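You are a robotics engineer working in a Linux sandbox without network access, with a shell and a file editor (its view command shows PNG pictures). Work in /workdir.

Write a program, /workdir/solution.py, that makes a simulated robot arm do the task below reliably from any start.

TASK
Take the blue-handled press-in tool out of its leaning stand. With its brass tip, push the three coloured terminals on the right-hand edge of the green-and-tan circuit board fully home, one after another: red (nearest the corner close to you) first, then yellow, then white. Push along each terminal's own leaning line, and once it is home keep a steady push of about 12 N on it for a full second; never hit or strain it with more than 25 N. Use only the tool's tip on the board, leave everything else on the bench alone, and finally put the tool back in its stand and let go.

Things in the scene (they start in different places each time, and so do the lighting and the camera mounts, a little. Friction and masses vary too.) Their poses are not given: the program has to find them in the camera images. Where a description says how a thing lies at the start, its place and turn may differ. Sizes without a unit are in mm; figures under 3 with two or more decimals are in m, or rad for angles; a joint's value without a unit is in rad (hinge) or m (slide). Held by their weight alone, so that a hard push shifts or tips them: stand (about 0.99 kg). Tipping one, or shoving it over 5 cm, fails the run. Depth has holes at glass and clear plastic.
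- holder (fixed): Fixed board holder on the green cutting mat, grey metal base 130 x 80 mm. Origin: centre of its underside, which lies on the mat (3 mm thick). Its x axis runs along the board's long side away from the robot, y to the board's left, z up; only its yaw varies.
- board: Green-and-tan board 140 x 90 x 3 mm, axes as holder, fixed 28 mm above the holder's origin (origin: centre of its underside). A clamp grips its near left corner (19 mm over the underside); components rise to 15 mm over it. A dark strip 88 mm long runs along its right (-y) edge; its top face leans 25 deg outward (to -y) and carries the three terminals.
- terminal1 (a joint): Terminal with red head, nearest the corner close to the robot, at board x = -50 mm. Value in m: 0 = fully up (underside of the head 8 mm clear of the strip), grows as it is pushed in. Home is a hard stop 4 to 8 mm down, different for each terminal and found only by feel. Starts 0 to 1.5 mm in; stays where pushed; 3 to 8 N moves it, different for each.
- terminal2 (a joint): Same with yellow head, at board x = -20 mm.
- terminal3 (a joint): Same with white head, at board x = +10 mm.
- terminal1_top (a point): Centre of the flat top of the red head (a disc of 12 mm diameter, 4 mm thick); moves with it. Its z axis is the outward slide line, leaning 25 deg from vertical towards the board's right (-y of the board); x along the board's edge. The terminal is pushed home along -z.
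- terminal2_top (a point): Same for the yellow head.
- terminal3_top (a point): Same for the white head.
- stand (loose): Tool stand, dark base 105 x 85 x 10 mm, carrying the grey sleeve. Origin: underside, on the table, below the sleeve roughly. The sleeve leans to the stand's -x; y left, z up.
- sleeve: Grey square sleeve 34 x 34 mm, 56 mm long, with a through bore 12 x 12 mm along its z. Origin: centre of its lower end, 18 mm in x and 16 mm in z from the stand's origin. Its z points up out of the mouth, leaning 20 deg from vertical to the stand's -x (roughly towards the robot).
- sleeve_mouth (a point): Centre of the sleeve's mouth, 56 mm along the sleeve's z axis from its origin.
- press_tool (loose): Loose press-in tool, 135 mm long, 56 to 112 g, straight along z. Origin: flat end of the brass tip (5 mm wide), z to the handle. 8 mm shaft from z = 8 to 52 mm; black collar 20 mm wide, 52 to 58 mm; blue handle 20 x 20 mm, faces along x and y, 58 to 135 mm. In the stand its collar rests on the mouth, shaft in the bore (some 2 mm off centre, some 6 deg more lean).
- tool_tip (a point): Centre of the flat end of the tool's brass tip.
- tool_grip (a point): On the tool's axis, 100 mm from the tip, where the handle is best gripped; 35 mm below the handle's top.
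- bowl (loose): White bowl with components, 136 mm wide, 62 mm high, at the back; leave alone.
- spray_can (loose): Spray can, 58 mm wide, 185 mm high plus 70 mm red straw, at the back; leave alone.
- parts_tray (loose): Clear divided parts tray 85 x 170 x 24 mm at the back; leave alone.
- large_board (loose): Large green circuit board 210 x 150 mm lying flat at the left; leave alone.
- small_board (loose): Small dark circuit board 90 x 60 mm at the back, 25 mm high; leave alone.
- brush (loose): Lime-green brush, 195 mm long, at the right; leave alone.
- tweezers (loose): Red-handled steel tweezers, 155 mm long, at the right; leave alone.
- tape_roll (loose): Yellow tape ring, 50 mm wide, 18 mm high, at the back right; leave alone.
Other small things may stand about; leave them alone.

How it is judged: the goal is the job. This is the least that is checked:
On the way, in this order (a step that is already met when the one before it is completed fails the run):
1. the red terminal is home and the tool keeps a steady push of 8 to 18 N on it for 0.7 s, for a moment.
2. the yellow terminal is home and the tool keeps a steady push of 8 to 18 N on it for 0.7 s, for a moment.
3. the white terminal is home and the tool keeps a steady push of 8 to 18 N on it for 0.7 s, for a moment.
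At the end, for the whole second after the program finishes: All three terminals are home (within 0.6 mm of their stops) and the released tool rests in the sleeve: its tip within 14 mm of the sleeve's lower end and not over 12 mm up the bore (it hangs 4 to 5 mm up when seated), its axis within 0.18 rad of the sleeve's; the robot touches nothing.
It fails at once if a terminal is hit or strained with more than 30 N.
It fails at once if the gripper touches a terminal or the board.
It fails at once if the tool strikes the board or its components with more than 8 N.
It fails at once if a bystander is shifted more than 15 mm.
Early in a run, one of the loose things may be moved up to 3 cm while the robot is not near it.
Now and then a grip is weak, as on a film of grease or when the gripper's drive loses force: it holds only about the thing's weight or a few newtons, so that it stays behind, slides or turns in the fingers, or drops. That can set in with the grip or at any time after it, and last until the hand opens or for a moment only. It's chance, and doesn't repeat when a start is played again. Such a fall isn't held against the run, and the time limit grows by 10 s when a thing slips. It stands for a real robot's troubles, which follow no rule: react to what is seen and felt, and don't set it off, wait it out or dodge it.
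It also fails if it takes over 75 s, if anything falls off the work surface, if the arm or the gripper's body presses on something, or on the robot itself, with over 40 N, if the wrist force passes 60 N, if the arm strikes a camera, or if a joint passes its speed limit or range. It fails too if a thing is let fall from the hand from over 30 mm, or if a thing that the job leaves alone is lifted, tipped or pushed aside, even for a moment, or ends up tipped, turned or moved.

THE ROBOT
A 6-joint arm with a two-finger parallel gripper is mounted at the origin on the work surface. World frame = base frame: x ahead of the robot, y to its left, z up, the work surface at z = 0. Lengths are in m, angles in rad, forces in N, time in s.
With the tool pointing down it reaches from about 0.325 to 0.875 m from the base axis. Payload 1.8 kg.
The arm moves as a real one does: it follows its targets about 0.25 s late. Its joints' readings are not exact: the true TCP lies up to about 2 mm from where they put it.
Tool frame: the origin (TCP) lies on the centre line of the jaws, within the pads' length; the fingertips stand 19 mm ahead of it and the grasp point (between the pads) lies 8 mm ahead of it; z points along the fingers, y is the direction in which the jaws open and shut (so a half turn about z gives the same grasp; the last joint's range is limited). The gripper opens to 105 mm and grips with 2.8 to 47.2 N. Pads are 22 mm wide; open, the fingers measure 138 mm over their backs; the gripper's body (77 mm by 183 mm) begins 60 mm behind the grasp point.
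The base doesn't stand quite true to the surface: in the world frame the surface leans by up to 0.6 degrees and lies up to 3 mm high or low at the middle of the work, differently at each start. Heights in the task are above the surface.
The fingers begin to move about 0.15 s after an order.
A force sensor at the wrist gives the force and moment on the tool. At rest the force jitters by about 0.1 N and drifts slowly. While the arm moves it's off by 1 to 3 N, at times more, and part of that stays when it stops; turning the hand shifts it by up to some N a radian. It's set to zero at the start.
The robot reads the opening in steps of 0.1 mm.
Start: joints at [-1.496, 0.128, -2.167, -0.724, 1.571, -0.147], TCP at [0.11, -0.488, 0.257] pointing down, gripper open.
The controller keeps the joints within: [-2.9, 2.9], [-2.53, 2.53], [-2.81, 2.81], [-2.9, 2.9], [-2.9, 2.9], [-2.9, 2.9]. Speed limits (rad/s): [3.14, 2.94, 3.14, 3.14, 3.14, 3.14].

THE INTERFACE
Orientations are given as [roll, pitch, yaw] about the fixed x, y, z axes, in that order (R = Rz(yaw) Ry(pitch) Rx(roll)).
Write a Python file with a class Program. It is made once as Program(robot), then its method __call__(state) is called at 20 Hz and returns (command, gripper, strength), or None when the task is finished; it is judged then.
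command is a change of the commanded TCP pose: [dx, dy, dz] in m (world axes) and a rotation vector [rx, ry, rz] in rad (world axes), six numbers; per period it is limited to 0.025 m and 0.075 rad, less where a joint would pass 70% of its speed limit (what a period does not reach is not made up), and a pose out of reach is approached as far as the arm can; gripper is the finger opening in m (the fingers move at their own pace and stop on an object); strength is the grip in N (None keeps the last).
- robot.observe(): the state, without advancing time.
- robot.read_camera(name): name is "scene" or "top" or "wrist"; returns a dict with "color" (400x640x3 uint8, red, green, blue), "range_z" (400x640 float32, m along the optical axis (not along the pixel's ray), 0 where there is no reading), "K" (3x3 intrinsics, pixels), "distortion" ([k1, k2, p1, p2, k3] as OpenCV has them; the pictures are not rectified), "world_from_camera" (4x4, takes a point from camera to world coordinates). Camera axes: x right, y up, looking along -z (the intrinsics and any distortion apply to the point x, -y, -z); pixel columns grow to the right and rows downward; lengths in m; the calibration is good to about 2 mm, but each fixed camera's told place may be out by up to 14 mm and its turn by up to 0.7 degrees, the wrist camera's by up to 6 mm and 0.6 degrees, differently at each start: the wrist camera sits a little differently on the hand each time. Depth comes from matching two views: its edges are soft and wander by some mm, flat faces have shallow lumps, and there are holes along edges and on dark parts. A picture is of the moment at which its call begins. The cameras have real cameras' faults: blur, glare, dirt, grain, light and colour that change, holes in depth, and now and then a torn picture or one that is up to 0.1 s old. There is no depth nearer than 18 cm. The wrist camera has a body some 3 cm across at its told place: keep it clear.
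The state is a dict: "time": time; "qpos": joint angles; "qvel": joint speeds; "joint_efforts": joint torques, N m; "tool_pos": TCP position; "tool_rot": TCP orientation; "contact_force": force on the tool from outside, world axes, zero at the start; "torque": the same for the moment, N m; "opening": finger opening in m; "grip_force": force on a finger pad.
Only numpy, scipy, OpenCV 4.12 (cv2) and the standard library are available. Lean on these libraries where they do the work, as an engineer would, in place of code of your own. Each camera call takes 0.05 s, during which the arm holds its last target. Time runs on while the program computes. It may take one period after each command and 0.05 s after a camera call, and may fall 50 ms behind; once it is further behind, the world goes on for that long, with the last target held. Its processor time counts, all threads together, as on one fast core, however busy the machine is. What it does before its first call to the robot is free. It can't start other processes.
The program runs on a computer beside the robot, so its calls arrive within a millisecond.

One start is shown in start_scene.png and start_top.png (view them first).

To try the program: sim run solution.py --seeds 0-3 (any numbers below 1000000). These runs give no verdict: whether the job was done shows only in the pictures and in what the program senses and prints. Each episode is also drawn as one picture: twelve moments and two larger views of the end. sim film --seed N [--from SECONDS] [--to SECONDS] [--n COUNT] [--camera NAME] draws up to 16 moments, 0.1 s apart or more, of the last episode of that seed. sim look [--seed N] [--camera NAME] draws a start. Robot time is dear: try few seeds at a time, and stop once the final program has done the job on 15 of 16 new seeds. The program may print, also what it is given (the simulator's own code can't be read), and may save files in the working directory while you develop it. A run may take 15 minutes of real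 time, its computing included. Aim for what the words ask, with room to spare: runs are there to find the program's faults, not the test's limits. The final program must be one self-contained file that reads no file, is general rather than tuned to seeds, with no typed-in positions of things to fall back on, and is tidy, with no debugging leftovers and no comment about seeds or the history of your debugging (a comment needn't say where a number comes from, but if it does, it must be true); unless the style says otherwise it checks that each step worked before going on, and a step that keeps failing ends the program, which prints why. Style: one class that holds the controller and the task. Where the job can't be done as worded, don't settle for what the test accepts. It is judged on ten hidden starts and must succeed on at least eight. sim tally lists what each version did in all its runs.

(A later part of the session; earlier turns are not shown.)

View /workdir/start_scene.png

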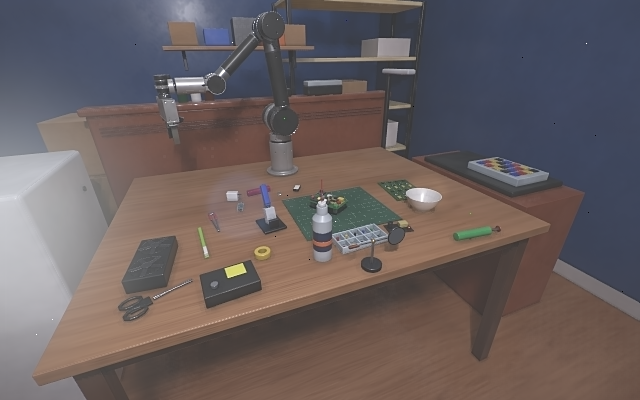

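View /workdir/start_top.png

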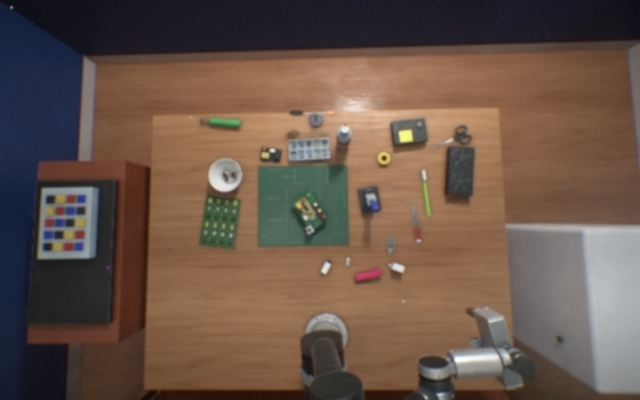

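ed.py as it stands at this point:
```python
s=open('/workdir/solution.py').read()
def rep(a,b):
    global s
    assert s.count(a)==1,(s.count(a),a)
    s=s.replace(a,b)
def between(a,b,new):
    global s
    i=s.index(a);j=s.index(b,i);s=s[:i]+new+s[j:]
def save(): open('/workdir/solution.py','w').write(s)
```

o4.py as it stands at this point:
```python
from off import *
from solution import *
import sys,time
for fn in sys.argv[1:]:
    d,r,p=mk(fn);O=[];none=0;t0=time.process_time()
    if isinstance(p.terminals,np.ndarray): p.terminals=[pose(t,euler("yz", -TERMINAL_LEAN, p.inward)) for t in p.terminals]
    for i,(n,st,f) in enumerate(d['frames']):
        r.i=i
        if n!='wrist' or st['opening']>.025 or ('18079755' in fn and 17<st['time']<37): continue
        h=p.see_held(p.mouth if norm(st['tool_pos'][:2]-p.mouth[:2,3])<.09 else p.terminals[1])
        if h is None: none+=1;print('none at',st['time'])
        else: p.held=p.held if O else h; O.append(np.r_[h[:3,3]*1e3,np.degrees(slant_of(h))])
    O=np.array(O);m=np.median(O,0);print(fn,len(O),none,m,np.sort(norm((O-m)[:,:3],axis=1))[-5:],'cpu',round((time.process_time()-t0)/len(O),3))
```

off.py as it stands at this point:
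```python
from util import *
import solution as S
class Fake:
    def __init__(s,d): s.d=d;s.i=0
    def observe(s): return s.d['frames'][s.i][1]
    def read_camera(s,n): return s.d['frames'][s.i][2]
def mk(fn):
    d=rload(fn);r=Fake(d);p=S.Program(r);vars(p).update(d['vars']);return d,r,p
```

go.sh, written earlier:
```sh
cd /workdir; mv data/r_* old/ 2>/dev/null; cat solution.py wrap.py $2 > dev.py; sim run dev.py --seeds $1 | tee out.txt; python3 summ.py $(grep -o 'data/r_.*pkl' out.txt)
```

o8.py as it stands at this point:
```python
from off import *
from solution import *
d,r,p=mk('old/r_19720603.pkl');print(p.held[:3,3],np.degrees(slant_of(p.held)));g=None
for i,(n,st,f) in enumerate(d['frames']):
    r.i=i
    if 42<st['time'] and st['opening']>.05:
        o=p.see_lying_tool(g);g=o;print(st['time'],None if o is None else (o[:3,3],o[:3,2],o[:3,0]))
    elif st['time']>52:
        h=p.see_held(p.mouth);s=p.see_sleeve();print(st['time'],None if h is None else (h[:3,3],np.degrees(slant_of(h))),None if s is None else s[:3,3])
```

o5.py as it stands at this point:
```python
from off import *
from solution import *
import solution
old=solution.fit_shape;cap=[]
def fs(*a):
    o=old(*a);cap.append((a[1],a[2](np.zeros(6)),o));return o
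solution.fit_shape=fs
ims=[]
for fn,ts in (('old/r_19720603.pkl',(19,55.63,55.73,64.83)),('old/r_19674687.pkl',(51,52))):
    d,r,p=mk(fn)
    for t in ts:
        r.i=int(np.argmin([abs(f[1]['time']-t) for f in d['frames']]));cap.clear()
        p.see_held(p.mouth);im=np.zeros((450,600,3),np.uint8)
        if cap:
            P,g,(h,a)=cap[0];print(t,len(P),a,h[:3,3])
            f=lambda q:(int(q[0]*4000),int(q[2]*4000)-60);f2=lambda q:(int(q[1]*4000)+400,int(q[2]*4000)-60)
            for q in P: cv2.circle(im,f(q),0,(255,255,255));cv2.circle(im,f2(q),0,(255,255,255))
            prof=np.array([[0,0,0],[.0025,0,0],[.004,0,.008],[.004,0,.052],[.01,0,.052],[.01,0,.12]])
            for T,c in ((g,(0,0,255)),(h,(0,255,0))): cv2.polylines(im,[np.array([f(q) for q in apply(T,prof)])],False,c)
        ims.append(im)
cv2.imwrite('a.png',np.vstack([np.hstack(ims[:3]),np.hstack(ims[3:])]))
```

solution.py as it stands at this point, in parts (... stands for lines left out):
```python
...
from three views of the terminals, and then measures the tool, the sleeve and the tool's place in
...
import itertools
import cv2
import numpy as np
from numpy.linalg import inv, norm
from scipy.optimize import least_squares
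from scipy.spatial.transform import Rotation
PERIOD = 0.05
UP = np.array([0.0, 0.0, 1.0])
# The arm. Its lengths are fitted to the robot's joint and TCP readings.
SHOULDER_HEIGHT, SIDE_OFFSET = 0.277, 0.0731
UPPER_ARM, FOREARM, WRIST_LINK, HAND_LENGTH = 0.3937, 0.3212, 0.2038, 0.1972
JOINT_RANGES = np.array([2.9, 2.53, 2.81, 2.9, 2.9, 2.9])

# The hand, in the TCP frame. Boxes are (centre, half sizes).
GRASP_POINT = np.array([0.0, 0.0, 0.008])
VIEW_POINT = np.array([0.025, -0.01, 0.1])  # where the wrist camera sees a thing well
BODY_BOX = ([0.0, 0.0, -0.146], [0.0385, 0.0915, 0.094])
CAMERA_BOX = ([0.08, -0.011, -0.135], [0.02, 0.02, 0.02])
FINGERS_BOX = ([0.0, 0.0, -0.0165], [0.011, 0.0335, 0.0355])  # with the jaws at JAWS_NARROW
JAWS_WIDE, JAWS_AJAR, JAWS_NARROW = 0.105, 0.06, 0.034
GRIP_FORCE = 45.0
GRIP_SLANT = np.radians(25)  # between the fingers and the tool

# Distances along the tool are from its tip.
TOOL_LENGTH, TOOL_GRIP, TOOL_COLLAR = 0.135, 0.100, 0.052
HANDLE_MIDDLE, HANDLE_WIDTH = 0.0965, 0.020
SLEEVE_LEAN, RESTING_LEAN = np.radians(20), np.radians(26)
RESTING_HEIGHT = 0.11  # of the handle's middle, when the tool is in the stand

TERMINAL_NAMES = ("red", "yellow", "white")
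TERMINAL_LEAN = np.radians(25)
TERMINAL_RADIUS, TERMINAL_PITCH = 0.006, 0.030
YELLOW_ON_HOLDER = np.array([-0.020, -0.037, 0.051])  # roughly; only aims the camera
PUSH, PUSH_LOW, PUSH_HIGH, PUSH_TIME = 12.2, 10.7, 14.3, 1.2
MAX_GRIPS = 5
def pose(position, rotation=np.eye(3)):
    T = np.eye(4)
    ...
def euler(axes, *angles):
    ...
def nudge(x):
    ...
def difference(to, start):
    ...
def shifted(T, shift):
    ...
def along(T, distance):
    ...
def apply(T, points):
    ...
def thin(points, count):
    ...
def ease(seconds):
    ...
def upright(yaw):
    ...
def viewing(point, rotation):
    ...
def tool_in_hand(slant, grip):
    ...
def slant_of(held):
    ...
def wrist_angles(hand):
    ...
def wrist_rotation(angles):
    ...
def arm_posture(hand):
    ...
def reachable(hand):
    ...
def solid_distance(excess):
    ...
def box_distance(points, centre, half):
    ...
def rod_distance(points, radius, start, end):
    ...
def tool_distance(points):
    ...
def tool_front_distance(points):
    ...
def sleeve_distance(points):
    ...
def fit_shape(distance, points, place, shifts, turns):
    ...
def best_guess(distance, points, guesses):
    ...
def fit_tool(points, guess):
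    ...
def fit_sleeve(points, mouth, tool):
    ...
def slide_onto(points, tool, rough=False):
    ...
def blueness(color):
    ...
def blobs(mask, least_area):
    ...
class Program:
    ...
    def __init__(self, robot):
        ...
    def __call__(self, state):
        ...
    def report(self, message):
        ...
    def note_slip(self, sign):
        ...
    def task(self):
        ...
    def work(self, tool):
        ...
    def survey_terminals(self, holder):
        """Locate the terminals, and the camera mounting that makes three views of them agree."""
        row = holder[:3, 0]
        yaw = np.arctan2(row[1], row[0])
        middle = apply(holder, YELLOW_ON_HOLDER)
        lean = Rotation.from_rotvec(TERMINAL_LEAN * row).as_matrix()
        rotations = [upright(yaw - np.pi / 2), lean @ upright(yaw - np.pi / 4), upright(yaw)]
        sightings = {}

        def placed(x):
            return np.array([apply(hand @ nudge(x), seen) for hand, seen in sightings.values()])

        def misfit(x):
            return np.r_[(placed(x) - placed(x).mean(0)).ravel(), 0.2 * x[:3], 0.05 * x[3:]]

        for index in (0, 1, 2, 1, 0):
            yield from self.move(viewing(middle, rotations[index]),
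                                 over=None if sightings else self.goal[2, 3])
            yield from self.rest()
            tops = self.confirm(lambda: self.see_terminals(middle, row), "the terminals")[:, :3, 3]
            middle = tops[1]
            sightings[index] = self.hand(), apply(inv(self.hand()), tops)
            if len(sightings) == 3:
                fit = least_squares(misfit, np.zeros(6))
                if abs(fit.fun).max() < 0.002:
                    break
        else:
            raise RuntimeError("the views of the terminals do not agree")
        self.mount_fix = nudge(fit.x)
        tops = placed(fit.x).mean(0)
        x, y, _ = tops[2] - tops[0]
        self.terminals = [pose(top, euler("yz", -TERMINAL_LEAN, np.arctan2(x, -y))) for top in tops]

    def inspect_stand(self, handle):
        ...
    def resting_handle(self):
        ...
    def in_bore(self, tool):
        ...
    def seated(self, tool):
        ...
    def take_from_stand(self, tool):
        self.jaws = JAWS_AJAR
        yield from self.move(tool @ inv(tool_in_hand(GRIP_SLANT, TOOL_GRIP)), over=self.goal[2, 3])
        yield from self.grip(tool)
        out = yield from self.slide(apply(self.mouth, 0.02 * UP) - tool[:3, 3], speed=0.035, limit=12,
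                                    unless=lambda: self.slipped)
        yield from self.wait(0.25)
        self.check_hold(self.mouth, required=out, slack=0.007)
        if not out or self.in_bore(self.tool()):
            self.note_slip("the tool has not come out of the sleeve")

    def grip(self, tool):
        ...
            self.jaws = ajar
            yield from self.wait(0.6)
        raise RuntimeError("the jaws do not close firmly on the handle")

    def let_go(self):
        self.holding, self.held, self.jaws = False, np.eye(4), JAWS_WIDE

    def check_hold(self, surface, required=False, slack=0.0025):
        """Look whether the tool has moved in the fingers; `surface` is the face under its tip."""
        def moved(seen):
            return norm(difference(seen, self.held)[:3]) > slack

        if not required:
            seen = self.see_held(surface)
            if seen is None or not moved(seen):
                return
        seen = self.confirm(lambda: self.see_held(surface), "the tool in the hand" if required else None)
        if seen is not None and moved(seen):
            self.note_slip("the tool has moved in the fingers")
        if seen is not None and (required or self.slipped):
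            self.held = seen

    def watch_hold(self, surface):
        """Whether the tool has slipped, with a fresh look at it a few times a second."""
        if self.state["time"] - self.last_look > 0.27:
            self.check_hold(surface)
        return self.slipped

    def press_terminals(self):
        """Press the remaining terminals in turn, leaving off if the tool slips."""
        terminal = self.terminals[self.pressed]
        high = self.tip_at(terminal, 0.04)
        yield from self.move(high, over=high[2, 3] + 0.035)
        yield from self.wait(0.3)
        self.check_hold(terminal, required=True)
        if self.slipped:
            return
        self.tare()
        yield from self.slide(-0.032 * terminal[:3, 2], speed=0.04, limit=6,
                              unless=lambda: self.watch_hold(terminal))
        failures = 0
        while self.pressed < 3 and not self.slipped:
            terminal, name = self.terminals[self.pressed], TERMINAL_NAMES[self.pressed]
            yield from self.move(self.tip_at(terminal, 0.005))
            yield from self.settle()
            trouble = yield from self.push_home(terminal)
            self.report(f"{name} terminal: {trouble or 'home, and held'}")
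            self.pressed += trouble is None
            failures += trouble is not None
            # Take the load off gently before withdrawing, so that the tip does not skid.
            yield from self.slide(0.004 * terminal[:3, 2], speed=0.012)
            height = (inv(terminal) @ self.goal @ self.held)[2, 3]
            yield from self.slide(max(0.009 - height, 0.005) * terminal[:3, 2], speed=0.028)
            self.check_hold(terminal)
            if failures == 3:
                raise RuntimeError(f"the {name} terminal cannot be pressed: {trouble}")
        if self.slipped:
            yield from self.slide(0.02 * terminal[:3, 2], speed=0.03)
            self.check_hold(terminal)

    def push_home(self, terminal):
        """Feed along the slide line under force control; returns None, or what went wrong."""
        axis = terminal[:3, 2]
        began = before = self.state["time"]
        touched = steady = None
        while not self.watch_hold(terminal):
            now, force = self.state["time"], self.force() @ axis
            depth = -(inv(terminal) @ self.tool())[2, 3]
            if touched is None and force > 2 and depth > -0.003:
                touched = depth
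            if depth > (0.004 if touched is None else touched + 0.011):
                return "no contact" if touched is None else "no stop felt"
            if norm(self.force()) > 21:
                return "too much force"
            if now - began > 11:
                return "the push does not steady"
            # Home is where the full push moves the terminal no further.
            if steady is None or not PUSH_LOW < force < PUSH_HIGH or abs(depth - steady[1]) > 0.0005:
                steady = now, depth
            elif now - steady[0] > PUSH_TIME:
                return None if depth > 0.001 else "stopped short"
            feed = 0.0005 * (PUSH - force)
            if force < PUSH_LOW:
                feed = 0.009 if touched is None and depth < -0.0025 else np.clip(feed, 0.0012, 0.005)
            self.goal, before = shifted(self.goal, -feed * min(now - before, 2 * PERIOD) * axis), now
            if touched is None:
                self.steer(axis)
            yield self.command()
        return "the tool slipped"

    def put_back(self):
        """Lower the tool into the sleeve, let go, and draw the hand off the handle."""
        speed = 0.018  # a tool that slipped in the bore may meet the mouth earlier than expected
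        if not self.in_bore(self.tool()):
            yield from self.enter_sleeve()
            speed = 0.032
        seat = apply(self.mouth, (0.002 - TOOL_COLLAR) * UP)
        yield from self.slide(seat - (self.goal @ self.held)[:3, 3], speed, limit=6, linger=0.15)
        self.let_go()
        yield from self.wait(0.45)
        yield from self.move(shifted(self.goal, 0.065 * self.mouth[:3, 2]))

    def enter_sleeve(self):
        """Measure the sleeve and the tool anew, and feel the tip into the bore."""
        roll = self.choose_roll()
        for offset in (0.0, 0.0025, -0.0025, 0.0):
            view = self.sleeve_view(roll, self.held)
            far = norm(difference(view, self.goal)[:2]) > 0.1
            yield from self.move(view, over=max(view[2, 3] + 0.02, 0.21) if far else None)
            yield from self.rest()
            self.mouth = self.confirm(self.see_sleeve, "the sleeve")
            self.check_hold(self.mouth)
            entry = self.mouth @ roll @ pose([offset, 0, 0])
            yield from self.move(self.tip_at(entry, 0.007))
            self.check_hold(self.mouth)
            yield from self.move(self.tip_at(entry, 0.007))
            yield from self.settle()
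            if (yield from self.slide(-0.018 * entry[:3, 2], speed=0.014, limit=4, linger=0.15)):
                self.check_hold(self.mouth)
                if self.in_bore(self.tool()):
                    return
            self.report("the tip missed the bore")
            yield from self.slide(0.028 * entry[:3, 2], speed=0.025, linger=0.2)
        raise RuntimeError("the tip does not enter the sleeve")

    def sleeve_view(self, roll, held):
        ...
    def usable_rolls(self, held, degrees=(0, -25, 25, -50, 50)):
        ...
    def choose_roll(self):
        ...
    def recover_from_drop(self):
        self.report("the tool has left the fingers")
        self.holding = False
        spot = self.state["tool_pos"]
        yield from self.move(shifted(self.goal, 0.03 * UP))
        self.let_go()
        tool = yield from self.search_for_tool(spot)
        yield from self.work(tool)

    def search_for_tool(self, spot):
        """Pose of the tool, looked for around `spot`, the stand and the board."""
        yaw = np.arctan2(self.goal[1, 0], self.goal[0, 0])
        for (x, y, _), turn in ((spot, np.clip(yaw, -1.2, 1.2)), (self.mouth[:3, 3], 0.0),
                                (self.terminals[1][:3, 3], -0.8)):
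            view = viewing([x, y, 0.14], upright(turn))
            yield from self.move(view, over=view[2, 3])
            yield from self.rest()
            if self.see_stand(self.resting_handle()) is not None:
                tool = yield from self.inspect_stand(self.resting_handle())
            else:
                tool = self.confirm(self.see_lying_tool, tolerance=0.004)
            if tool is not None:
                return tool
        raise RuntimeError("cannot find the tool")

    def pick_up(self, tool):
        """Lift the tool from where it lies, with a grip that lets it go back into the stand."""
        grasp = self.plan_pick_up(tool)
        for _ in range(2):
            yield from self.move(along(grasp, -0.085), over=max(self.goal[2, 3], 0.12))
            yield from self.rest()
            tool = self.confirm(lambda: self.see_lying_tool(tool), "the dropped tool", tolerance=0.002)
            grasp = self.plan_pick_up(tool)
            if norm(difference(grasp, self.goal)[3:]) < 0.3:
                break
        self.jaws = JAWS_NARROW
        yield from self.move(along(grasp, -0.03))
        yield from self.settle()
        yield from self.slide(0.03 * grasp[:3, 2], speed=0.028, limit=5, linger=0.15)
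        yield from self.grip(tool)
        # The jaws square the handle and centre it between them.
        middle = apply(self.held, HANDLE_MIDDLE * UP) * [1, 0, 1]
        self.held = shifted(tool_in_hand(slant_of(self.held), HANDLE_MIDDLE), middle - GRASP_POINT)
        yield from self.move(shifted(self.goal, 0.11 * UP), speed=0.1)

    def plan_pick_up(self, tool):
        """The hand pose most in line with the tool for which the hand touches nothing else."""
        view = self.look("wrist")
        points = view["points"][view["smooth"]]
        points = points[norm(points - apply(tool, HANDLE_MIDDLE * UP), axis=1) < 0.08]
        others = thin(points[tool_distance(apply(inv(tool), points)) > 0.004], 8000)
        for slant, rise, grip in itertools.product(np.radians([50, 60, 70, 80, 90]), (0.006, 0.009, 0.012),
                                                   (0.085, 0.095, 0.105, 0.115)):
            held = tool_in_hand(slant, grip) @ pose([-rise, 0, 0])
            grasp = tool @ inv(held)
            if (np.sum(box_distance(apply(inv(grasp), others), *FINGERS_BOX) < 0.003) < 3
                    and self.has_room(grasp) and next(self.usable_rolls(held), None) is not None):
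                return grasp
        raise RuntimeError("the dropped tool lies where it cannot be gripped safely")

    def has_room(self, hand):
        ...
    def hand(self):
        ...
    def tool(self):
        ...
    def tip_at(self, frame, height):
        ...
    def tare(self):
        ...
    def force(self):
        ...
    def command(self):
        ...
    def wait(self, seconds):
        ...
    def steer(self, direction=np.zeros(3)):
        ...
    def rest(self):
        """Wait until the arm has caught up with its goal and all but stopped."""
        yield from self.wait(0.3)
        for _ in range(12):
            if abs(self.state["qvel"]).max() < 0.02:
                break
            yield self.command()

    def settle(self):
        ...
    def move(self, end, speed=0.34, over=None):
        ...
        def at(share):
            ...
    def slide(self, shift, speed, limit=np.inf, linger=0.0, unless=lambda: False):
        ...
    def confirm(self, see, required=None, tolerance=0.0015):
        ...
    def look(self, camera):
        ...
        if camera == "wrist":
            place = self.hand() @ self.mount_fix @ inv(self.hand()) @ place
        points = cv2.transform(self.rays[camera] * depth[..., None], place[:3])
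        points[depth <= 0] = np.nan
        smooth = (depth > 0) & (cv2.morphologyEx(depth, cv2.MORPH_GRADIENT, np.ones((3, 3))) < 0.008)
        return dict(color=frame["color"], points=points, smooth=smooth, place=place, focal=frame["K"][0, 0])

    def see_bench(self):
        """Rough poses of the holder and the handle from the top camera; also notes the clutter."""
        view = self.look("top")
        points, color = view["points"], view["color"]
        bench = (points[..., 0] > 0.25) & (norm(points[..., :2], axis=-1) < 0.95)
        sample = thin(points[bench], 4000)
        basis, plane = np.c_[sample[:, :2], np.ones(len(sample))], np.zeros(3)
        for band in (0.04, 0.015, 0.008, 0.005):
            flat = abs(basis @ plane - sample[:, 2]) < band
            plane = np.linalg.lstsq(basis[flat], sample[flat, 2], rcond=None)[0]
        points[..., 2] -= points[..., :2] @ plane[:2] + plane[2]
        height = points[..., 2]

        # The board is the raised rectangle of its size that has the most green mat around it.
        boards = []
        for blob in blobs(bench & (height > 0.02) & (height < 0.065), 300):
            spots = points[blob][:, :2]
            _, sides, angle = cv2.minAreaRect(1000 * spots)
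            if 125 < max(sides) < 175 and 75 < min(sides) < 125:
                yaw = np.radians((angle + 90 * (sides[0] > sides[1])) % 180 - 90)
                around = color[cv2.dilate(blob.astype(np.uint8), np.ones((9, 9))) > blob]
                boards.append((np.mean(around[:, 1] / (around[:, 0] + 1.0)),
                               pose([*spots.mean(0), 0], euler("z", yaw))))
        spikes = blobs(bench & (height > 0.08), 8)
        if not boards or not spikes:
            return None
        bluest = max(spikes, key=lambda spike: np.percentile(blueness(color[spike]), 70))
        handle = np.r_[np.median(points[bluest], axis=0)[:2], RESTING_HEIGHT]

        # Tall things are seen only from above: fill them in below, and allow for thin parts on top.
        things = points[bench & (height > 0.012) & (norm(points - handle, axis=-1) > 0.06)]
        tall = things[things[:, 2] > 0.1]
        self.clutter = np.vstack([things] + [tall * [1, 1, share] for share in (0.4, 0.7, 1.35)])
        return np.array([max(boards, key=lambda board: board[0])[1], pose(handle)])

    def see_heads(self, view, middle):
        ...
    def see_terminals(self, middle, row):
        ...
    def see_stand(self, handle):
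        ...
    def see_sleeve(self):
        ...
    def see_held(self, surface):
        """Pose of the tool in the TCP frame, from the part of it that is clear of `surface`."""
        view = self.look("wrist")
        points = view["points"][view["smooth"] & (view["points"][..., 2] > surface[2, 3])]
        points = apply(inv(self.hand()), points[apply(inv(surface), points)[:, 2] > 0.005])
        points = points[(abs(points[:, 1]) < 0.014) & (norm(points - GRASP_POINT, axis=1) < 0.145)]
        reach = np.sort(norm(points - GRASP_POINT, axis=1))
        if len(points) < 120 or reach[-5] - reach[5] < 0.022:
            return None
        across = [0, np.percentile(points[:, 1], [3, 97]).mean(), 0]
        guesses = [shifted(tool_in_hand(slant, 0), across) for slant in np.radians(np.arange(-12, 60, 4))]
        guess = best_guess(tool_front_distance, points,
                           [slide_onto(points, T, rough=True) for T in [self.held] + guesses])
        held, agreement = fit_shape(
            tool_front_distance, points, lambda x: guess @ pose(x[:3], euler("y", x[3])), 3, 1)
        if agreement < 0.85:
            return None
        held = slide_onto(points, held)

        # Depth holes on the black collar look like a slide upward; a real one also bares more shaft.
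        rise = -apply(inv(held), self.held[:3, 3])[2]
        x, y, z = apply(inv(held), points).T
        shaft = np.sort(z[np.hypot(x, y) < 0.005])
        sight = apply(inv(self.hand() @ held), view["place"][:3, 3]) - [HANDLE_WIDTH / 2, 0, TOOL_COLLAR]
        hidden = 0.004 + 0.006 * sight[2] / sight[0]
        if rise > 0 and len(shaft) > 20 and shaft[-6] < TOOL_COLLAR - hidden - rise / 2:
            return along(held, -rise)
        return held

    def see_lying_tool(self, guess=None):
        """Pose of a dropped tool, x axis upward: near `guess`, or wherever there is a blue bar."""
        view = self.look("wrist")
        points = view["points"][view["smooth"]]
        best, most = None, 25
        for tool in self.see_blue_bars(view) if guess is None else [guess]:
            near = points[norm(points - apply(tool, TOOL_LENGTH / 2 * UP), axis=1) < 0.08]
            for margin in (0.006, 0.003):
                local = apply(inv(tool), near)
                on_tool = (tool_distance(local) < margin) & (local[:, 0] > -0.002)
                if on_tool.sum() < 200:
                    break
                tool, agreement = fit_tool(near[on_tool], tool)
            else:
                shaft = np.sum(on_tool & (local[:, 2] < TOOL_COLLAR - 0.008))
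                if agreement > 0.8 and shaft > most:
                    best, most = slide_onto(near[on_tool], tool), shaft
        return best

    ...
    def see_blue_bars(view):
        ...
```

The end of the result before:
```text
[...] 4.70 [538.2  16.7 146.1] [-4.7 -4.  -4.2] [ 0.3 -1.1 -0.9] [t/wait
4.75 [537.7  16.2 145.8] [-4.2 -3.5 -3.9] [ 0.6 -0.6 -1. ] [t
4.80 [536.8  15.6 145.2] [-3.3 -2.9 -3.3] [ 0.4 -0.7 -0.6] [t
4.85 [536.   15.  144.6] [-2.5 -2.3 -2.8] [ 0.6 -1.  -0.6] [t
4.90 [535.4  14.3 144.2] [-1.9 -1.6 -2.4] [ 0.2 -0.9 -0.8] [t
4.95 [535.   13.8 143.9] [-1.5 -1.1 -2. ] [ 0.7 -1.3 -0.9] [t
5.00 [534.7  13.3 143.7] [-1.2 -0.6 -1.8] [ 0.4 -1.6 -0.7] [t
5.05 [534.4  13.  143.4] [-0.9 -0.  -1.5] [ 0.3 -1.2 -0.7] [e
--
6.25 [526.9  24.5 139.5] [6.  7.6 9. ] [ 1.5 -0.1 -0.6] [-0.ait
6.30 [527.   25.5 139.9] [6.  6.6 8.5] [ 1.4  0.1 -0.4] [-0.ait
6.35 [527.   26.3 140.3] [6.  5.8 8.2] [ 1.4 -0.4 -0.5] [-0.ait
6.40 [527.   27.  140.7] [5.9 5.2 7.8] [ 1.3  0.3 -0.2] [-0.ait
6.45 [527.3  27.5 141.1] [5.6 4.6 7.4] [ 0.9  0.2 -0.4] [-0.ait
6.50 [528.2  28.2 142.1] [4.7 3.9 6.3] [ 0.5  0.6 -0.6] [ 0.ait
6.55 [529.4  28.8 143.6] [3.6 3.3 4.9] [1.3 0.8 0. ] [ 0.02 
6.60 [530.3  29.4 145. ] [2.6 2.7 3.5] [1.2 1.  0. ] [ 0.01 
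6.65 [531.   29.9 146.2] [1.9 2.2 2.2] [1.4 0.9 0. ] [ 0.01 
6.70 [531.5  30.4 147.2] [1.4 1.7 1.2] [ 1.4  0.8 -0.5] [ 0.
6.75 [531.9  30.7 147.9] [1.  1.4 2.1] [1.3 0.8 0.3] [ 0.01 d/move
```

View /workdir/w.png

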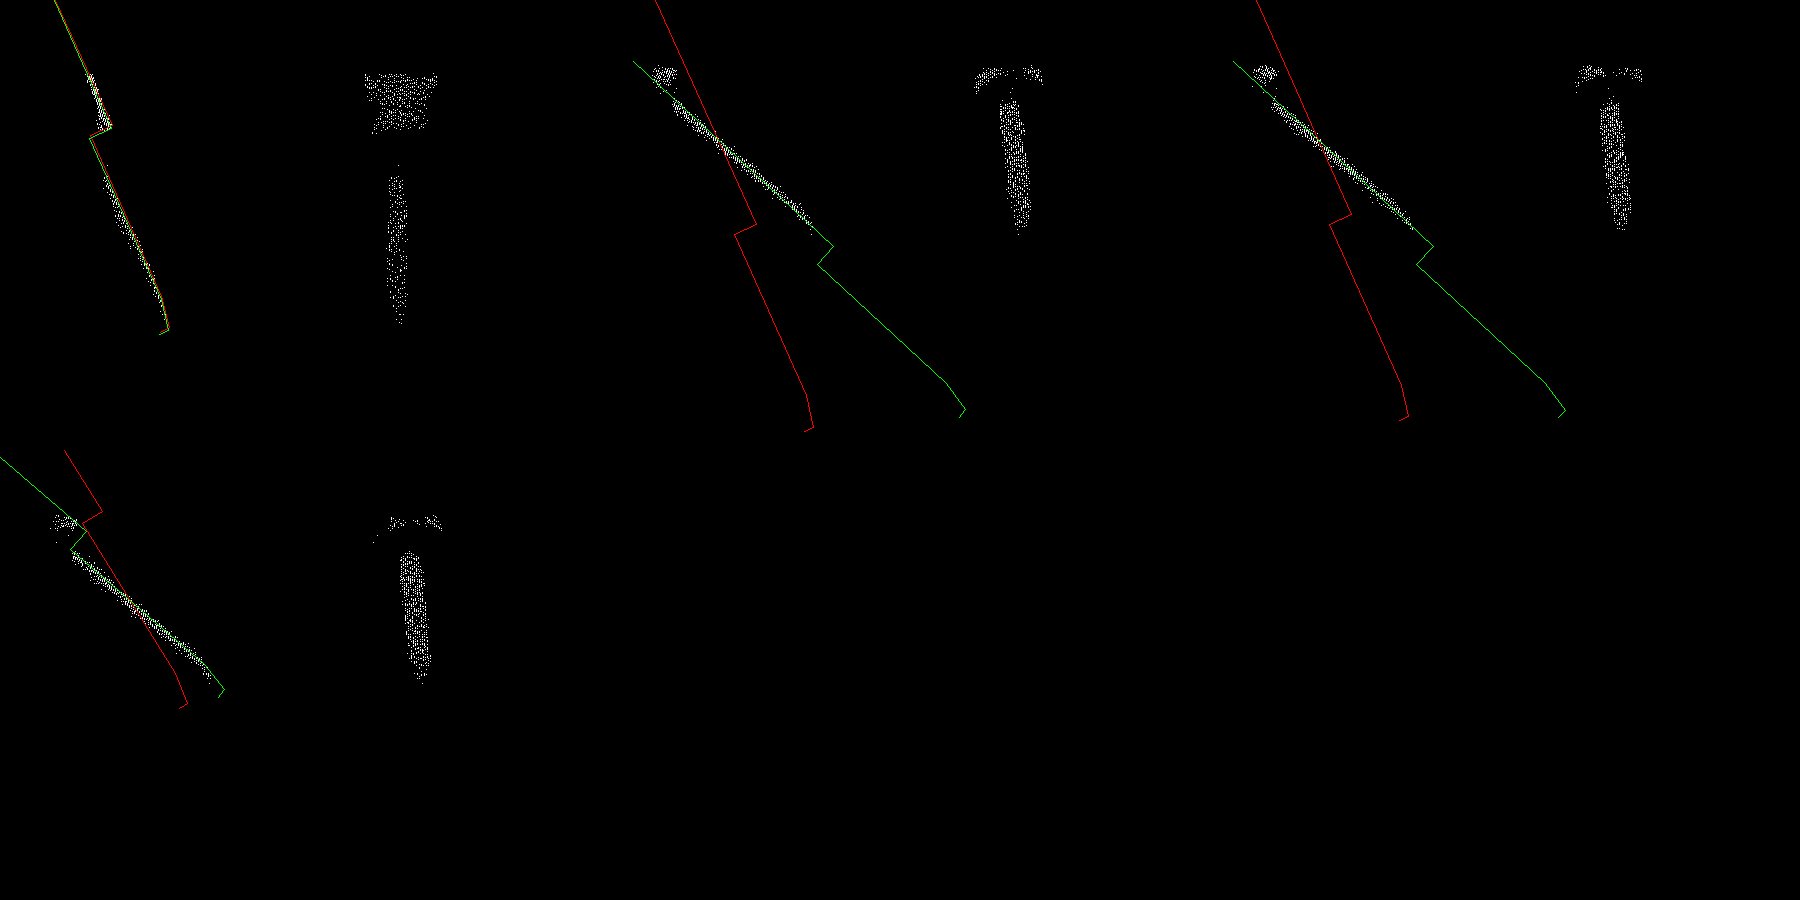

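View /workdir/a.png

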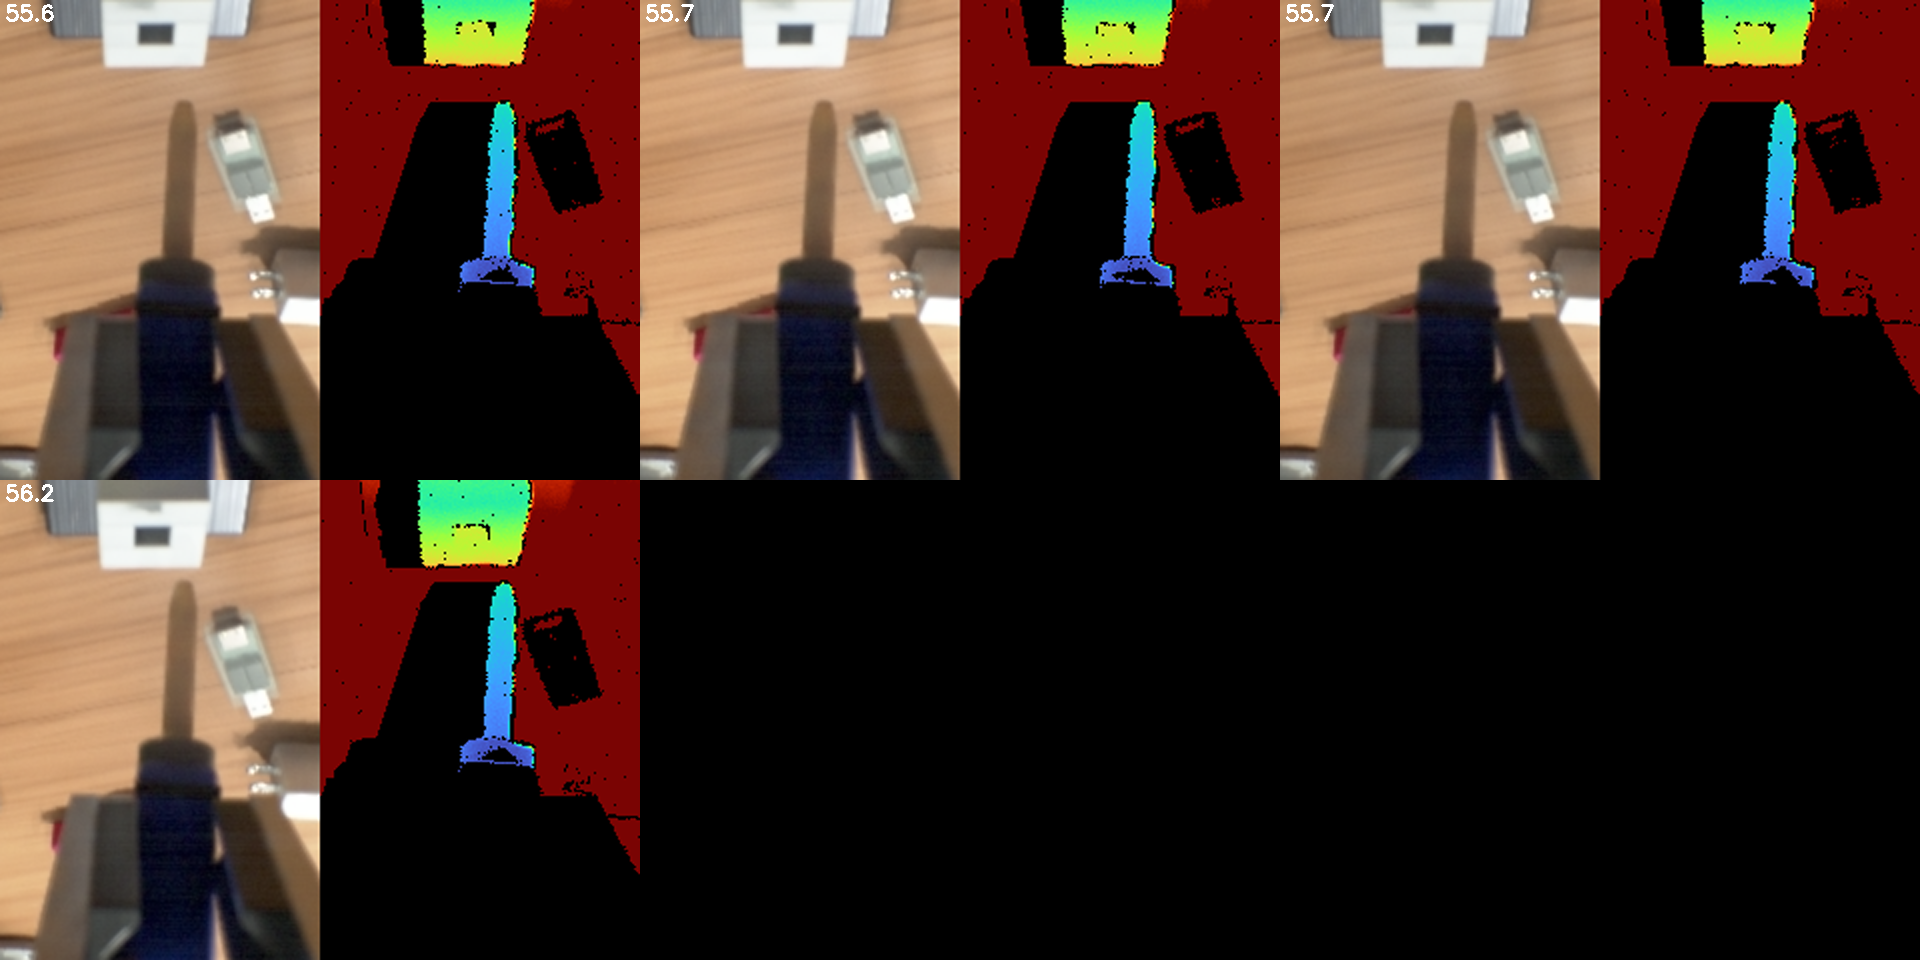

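```bash
cd /workdir; python3 - <<'E'
from ed import *
import ed
between("        across = [0, np.percentile","        if agreement < 0.85:",'''        # Guesses lie behind the line through the points, by anything from shaft's to handle's radius.
        centre = points.mean(0)
        line = np.linalg.eigh(np.cov(points[:, ::2].T))[1][:, 1]
        x, z = line * np.sign(line[1])
        skew = np.polyfit(points @ [x, 0, z], points[:, 1], 1)[0]
        guesses = [pose(centre, euler("xy", np.pi - skew, np.arctan2(x, z) + turn)) @ pose([-radius, 0, 0])
                   for turn in (0.0, 0.06, 0.12) for radius in (0.0035, 0.006, 0.0085)]
        guess = best_guess(tool_front_distance, points,
                           [slide_onto(points, T, rough=True) for T in [self.held] + guesses])
        held, agreement = fit_shape(tool_front_distance, points, lambda v: guess @ nudge(np.r_[v, 0]), 3, 2)
''')
between("    def check_hold(","    def press_terminals",'''    def check_hold(self, surface, required=False, slack=SLIP_SLACK):
        """Measure the tool's place in the fingers; `surface` is the face under its tip."""
        seen = self.confirm(lambda: self.see_held(surface), "the tool in the hand" if required else None)
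        if seen is not None:
            if norm(difference(seen, self.held)[:3]) > slack:
                self.note_slip("the tool has moved in the fingers")
            self.held = seen

    def watch_hold(self, surface):
        """Whether the tool has slipped, with a glance at it a few times a second."""
        if self.state["time"] - self.last_look > 0.27:
            seen = self.see_held(surface)
            if seen is not None and norm(difference(seen, self.held)[:3]) > SLIP_SLACK + 0.0005:
                self.check_hold(surface)
        return self.slipped

''')
rep("  # between the fingers and the tool\n","  # between the fingers and the tool\nSLIP_SLACK = 0.0025  # a tip that moves further than this in the hand has slipped\n")
rep("            self.check_hold(terminal)\n            if failures","            self.watch_hold(terminal)\n            if failures")
rep('''            self.check_hold(self.mouth)
            yield from self.move(self.tip_at(entry, 0.007))
''','''            if self.watch_hold(self.mouth):
                yield from self.move(self.tip_at(entry, 0.007))
''')
rep('''                self.check_hold(self.mouth)
                if self.in_bore''','''                self.watch_hold(self.mouth)
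                if self.in_bore''')
rep('''            if abs(self.state["qvel"]).max() < 0.02:
''','''            if abs(self.state["qvel"]).max() < 0.02 and norm(difference(self.goal, self.hand())[:3]) < 0.003:
''')
rep("(spot, np.clip(yaw, -1.2, 1.2))","(spot, yaw)")
rep('''        yield from self.slide(0.03 * grasp[:3, 2], speed=0.028, limit=5, linger=0.15)
''','''        yield from self.slide(0.03 * grasp[:3, 2], speed=0.025, limit=4, linger=0.15)
        if norm(difference(grasp, self.goal)[:3]) > 0.005:
            yield from self.move(along(grasp, -0.085))
            raise RuntimeError("the fingers meet something beside the dropped tool")
''')
rep('''        yield from self.move(shifted(self.goal, 0.11 * UP), speed=0.1)
''','''        # Back first: the tip may lie under the edge of the board.
        yield from self.move(shifted(self.goal, 0.008 * (UP + tool[:3, 2])))
        yield from self.move(shifted(self.goal, 0.1 * UP))
''')
between('''        points = view["points"][view["smooth"]]
        points = points[norm(points - apply(tool, HANDLE_MIDDLE''',"        for slant, rise",'''        points = np.vstack([view["points"][view["smooth"]], self.clear_things(view, tool[2, 3] + 0.005)])
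        points = points[norm(points - apply(tool, HANDLE_MIDDLE * UP), axis=1) < 0.08]
        others = thin(points[tool_distance(apply(inv(tool), points)) > 0.004], 8000)
''')
rep("(0.085, 0.095, 0.105, 0.115)","(0.085, 0.095, 0.105, 0.115, 0.076)")
rep('''    def see_bench(self):''','''    def clear_things(self, view, height):
        """Points at `height` for the wide depth holes ahead of the fingers: glass or clear plastic."""
        rays, eye = self.rays["wrist"], view["place"][:3, 3]
        holes = cv2.medianBlur(np.isnan(view["points"][..., 2]).astype(np.uint8), 5)
        holes = cv2.morphologyEx(holes, cv2.MORPH_OPEN, np.ones((11, 11))) > 0
        rays = rays[holes & (rays[..., 1] > FINGERS_IN_VIEW)] @ view["place"][:3, :3].T
        return eye + rays * (height - eye[2]) / rays[:, 2:]

    def see_bench(self):''')
rep("  # where the wrist camera sees a thing well\n","  # where the wrist camera sees a thing well\nFINGERS_IN_VIEW = -0.11  # the fingers are below the wrist camera's rays of this slope\n")
save()
E
python3 o8.py | tail -16; OPENBLAS_NUM_THREADS=1 python3 o4.py old/r_16*.pkl old/r_17979804.pkl old/r_18079755.pkl old/r_19674687.pkl
cat > o9.py <<'E'
from off import *
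from solution import *
import time
for fn in ('old/r_19720603.pkl','old/r_19674687.pkl','old/r_19548285.pkl','old/r_19547882.pkl'):
  d,r,p=mk(fn);print(fn)
  ts=[l[0]['time'] for l in d['log'] if 'pick_up' in l[4]]
  for i,(n,st,f) in enumerate(d['frames']):
    r.i=i
    if ts[0]-.1<st['time']<ts[-1] and st['opening']>.05:
        o=p.see_lying_tool();t0=time.process_time()
        try: h=inv(p.plan_pick_up(o))@o;print(st['time'],np.degrees(slant_of(h)).round(),apply(inv(h),GRASP_POINT),round(time.process_time()-t0,2))
        except Exception as e: print(st['time'],e)
E
python3 o9.py
```

```text
55.6333 (array([0.0529, 0.0059, 0.0751]), np.float64(49.90002855686271)) [ 0.4924 -0.2491  0.0651]
55.6833 (array([0.0528, 0.0061, 0.0751]), np.float64(49.727603701059806)) [ 0.4924 -0.2493  0.0649]
55.7333 (array([0.0528, 0.0061, 0.0751]), np.float64(49.61956340053325)) [ 0.4925 -0.2491  0.065 ]
56.2333 (array([0.0529, 0.0061, 0.0752]), np.float64(49.77743150474102)) [ 0.4924 -0.2492  0.0649]
60.2833 (array([0.0526, 0.0062, 0.0751]), np.float64(49.576676920179395)) [ 0.4925 -0.249   0.065 ]
60.3333 (array([0.0529, 0.0061, 0.0752]), np.float64(49.91640917757566)) [ 0.4923 -0.2495  0.065 ]
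60.3833 (array([0.0527, 0.0061, 0.0753]), np.float64(49.54714037647684)) [ 0.4924 -0.2492  0.0651]
60.8833 (array([0.0529, 0.0063, 0.0753]), np.float64(49.69750399238193)) [ 0.4927 -0.2486  0.0649]
64.8333 (array([0.0527, 0.0058, 0.0753]), np.float64(49.50846176703058)) [ 0.4925 -0.2489  0.065 ]
64.8833 (array([0.0528, 0.006 , 0.0751]), np.float64(49.791642291243555)) [ 0.4924 -0.2495  0.0651]
64.9333 (array([0.0529, 0.0061, 0.0753]), np.float64(49.80144403568921)) [ 0.4924 -0.2494  0.065 ]
65.4333 (array([0.0527, 0.0062, 0.0752]), np.float64(49.63514258124617)) [ 0.4924 -0.2493  0.065 ]
69.4833 (array([0.0529, 0.0063, 0.0752]), np.float64(49.88782666526887)) [ 0.4924 -0.2493  0.0649]
69.5333 (array([0.0529, 0.0061, 0.0752]), np.float64(49.73898116192827)) [ 0.4925 -0.2491  0.065 ]
69.5833 (array([0.053 , 0.0063, 0.0752]), np.float64(49.786543158670334)) [ 0.4926 -0.2485  0.065 ]
70.0833 (array([0.053 , 0.0061, 0.0753]), np.float64(49.76715388798731)) [ 0.4923 -0.2495  0.065 ]
old/r_16367782.pkl 8 0 [40.3656  0.9894 97.5788 24.093 ] [0.3796 0.4285 0.4305 0.747  0.9417] cpu 0.041
old/r_16368678.pkl 8 0 [42.0298  1.2083 96.8737 24.8225] [0.2808 0.3849 0.4058 0.4388 0.4611] cpu 0.047
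old/r_17979804.pkl 20 0 [ 49.4378   0.0778 119.036   25.0089] [0.4896 0.5255 0.6079 0.6743 0.6818] cpu 0.05
old/r_18079755.pkl 74 0 [42.3108  0.9293 98.0099 25.3417] [0.637  0.6418 0.7042 0.7791 0.8318] cpu 0.04
none at 49.9167
none at 49.9667
none at 50.0167
none at 50.6667
none at 52.7667
old/r_19674687.pkl 52 5 [41.7658 -0.0777 98.8166 24.8317] [0.6222 0.7422 0.7574 0.8094 1.0336] cpu 0.024
old/r_19720603.pkl
43.5083 the dropped tool lies where it cannot be gripped safely
43.5583 the dropped tool lies where it cannot be gripped safely
43.6833 the dropped tool lies where it cannot be gripped safely
43.8333 the dropped tool lies where it cannot be gripped safely
46.7333 the dropped tool lies where it cannot be gripped safely
46.7833 the dropped tool lies where it cannot be gripped safely
46.8333 the dropped tool lies where it cannot be gripped safely
old/r_19674687.pkl
39.05 60.0 [0.009 0.    0.115] 0.06
39.1 60.0 [ 0.012 -0.     0.085] 0.07
39.3167 60.0 [ 0.012 -0.     0.085] 0.07
39.3667 60.0 [0.012 0.    0.085] 0.06
41.9167 60.0 [ 0.012 -0.     0.085] 0.08
41.9667 60.0 [ 0.012 -0.     0.085] 0.09
42.0167 60.0 [ 0.012 -0.     0.085] 0.08
old/r_19548285.pkl
25.15 50.0 [0.012 0.    0.085] 0.04
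25.2 50.0 [0.012 0.    0.085] 0.04
25.4333 50.0 [ 0.012 -0.     0.085] 0.05
25.6917 50.0 [ 0.012 -0.     0.085] 0.05
27.6917 50.0 [0.012 0.    0.085] 0.05
27.7417 50.0 [ 0.012 -0.     0.085] 0.05
27.7917 50.0 [0.012 0.    0.085] 0.05
old/r_19547882.pkl
24.3167 50.0 [0.012 0.    0.085] 0.05
24.3667 50.0 [ 0.012 -0.     0.085] 0.05
24.65 50.0 [ 0.012 -0.     0.085] 0.04
24.8167 50.0 [ 0.012 -0.     0.085] 0.04
26.8167 50.0 [ 0.012 -0.     0.085] 0.04
26.8667 50.0 [ 0.012 -0.     0.085] 0.05
26.9167 50.0 [ 0.012 -0.     0.085] 0.05
```

```bash
cd /workdir; python3 - <<'E'
from ed import *
between("        rotations = [upright(yaw","        self.mount_fix = nudge",'''        sightings = []

        def placed(x):
            return np.array([apply(hand @ nudge(x), seen) for hand, seen in sightings[-3:]])

        def misfit(x):
            return np.r_[(placed(x) - placed(x).mean(0)).ravel(), 0.2 * x[:3], 0.05 * x[3:]]

        for index, turn in enumerate(np.radians([-90, -45, 0, 45, 90, 0, -45])):
            rotation = lean @ upright(yaw + turn) if index % 2 else upright(yaw + turn)
            yield from self.move(viewing(middle, rotation), over=None if index else self.goal[2, 3])
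            yield from self.rest()
            tops = self.confirm(lambda: self.see_terminals(middle, row))
            if tops is None:
                continue
            middle = tops[1, :3, 3]
            sightings.append((self.hand(), apply(inv(self.hand()), tops[:, :3, 3])))
            if len(sightings) >= 3:
                fit = least_squares(misfit, np.zeros(6))
                if abs(fit.fun).max() < 0.002:
                    break
        else:
            raise RuntimeError("cannot get three views of the terminals that agree")
''')
between("    def check_hold(","    def watch_hold",'''    def check_hold(self, surface, slack=SLIP_SLACK):
        """Measure the tool's place in the fingers; `surface` is the face under its tip."""
        seen = self.confirm(lambda: self.see_held(surface))
        if seen is None:
            self.note_slip("the tool's place in the fingers cannot be seen")
            return
        if norm(difference(seen, self.held)[:3]) > slack:
            self.note_slip("the tool has moved in the fingers")
        self.held = seen

''')
rep("self.check_hold(self.mouth, required=out, slack=0.007)","self.check_hold(self.mouth, slack=0.007)  # it shifts a little as the jaws close")
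rep("self.check_hold(terminal, required=True)","self.check_hold(terminal)")
rep('''            self.mouth = self.confirm(self.see_sleeve, "the sleeve")
''','''            mouth = self.confirm(self.see_sleeve)
            if mouth is None:
                self.report("cannot make out the sleeve, feeling for it where it was last seen")
            else:
                self.mouth = mouth
''')
between("        seat = apply(self.mouth, (0.002","        self.let_go()",'''        # Aim the middle of the shaft at the middle of the bore, with the collar just short of the mouth.
        seat = along(self.mouth, 0.002 - TOOL_COLLAR / 2)
        shift = difference(seat, along(self.goal @ self.held, TOOL_COLLAR / 2))[:3]
        yield from self.slide(shift, speed, limit=6, linger=0.15)
''')
rep("(0.006, 0.009, 0.012)","(0.010, 0.013)")
rep("*FINGERS_BOX) < 0.003) < 3","*FINGERS_BOX) < 0.0025) < 3")
save()
s=open('inj.py').read().replace("s._t0+.45","s._t0+(1.6 if 'take' in PHASE else .45)");open('inj.py','w').write(s)
E
cp inj.py i5.py; echo "KIND,PHASE,NPRESSED,DELAY='drop','take_from_stand/slide',0,0.1" >> i5.py
cat > i6.py <<'E'
    def take_from_stand(s,tool):
        global GRIP_SLANT
        if s.grips==1: GRIP_SLANT=np.radians(3); print('   INJECT swung')
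        yield from super().take_from_stand(tool)
        if s.grips==1: GRIP_SLANT=np.radians(25); s.slipped=True; print(s.held[:3,3],slant_of(s.held))
E
bash go.sh 13 i5.py; bash go.sh 14 i6.py; cp $(grep -o '/workdir/pics.*png' out.txt) w.png
```

View /workdir/w.png

```text
seed 13: ran (69.99 s, 0.19 s of it while the program computed)
  peaks (forces smoothed over 0.04 s; joint_speed as a share of its limit): {'wrist_N': 13.66, 'joint_speed': 0.37}
  printed:
       mount [ 0.0002 -0.0037  0.0036  0.0021 -0.0025 -0.0042] mouth [ 0.5034 -0.3032  0.0668] aim err [ 0.0018 -0.0086 -0.0038]
       9.3 tool in sleeve [ 0.0031  0.0004 -0.0503  0.0046 -0.1029 -0.0196] stand moved [0. 0. 0.]
       INJECT drop 11.75
     13.8 s  the tool has left the fingers
       16.7 tool in sleeve [ 0.0033  0.0017 -0.0505  0.0206 -0.1044  0.0026] stand moved [-0.0003 -0.     -0.0125]
     19.1 s  the grip has lost its force
       22.9 tool in sleeve [ 0.0032  0.0023 -0.0503  0.0261 -0.1046  0.0004] stand moved [-0.0003 -0.0001 -0.0069]
     36.0 s  red terminal: home, and held
     45.0 s  yellow terminal: no stop felt
     51.5 s  yellow terminal: home, and held
     58.0 s  white terminal: home, and held
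       68.5 tool in sleeve [ 0.0036 -0.0015 -0.0503 -0.0192 -0.1059  0.0483] stand moved [-0.0007  0.0016  0.0003]
     68.5 s  done: all three terminals pressed, tool seated in its stand
    /workdir/data/r_20226633.pkl
seed 13 drawn, picture: /workdir/pics/film_20_13.png
1 run
data/r_20226633.pkl
   take_from_stand 1.1 | take_from_stand 1.4 | put_back 0.3 | take_from_stand 4.8 | push 32.1-36.0 hold 10.8..11.7 peak 12.3 after 11.1 | push 38.1-45.0 hold 1.3..10.6 peak 10.8 after 5.1 | push 47.6-51.4 hold 11.3..12.3 peak 15.3 after 15.1 | push 53.9-58.0 hold 11.6..12.5 peak 13.0 after 12.4 | enter_sleeve 0.8 | put_back 4.3
seed 14: stopped at 85.00 s: out of time (85.0 s, 0.09 s of it while the program computed)
  peaks (forces smoothed over 0.04 s; joint_speed as a share of its limit): {'wrist_N': 16.9, 'joint_speed': 0.44}
  printed:
       mount [ 0.0028 -0.002   0.0017 -0.0037 -0.0005 -0.0003] mouth [ 0.5327 -0.1771  0.0685] aim err [-0.0054 -0.0053 -0.0021]
       13.6 tool in sleeve [ 0.0037 -0.0016 -0.0507 -0.0094 -0.1159 -0.019 ] stand moved [0. 0. 0.]
       INJECT swung
    [ 0.003  -0.0008  0.1082] 0.023482723784169265
       27.9 tool in sleeve [ 0.004   0.0004 -0.0505  0.0159 -0.1149 -0.0782] stand moved [-0.001   0.0007 -0.0048]
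     39.4 s  the tool has moved in the fingers
     39.4 s  red terminal: the tool slipped
       50.4 tool in sleeve [ 0.0035  0.0008 -0.0504  0.0097 -0.1125 -0.001 ] stand moved [-0.0008  0.0006 -0.0085]
     63.4 s  red terminal: home, and held
     69.7 s  yellow terminal: home, and held
    /workdir/data/r_20407666.pkl
     76.3 s  white terminal: home, and held
seed 14 drawn, picture: /workdir/pics/film_21_14.png
1 run
data/r_20407666.pkl
   take_from_stand 5.0 | enter_sleeve 0.8 | put_back 1.0 | take_from_stand 3.4 | push 37.1-39.2 hold 2.6..4.2 peak 4.3 after -0.9 | enter_sleeve 0.9 | put_back 1.3 | take_from_stand 3.3 | push 59.5-63.3 hold 11.1..12.3 peak 15.7 after 14.5 | push 65.5-69.6 hold 11.1..12.4 peak 14.5 after 11.5 | push 71.8-73.0 hold -0.2..2.5 peak 2.5 after 2.5
```

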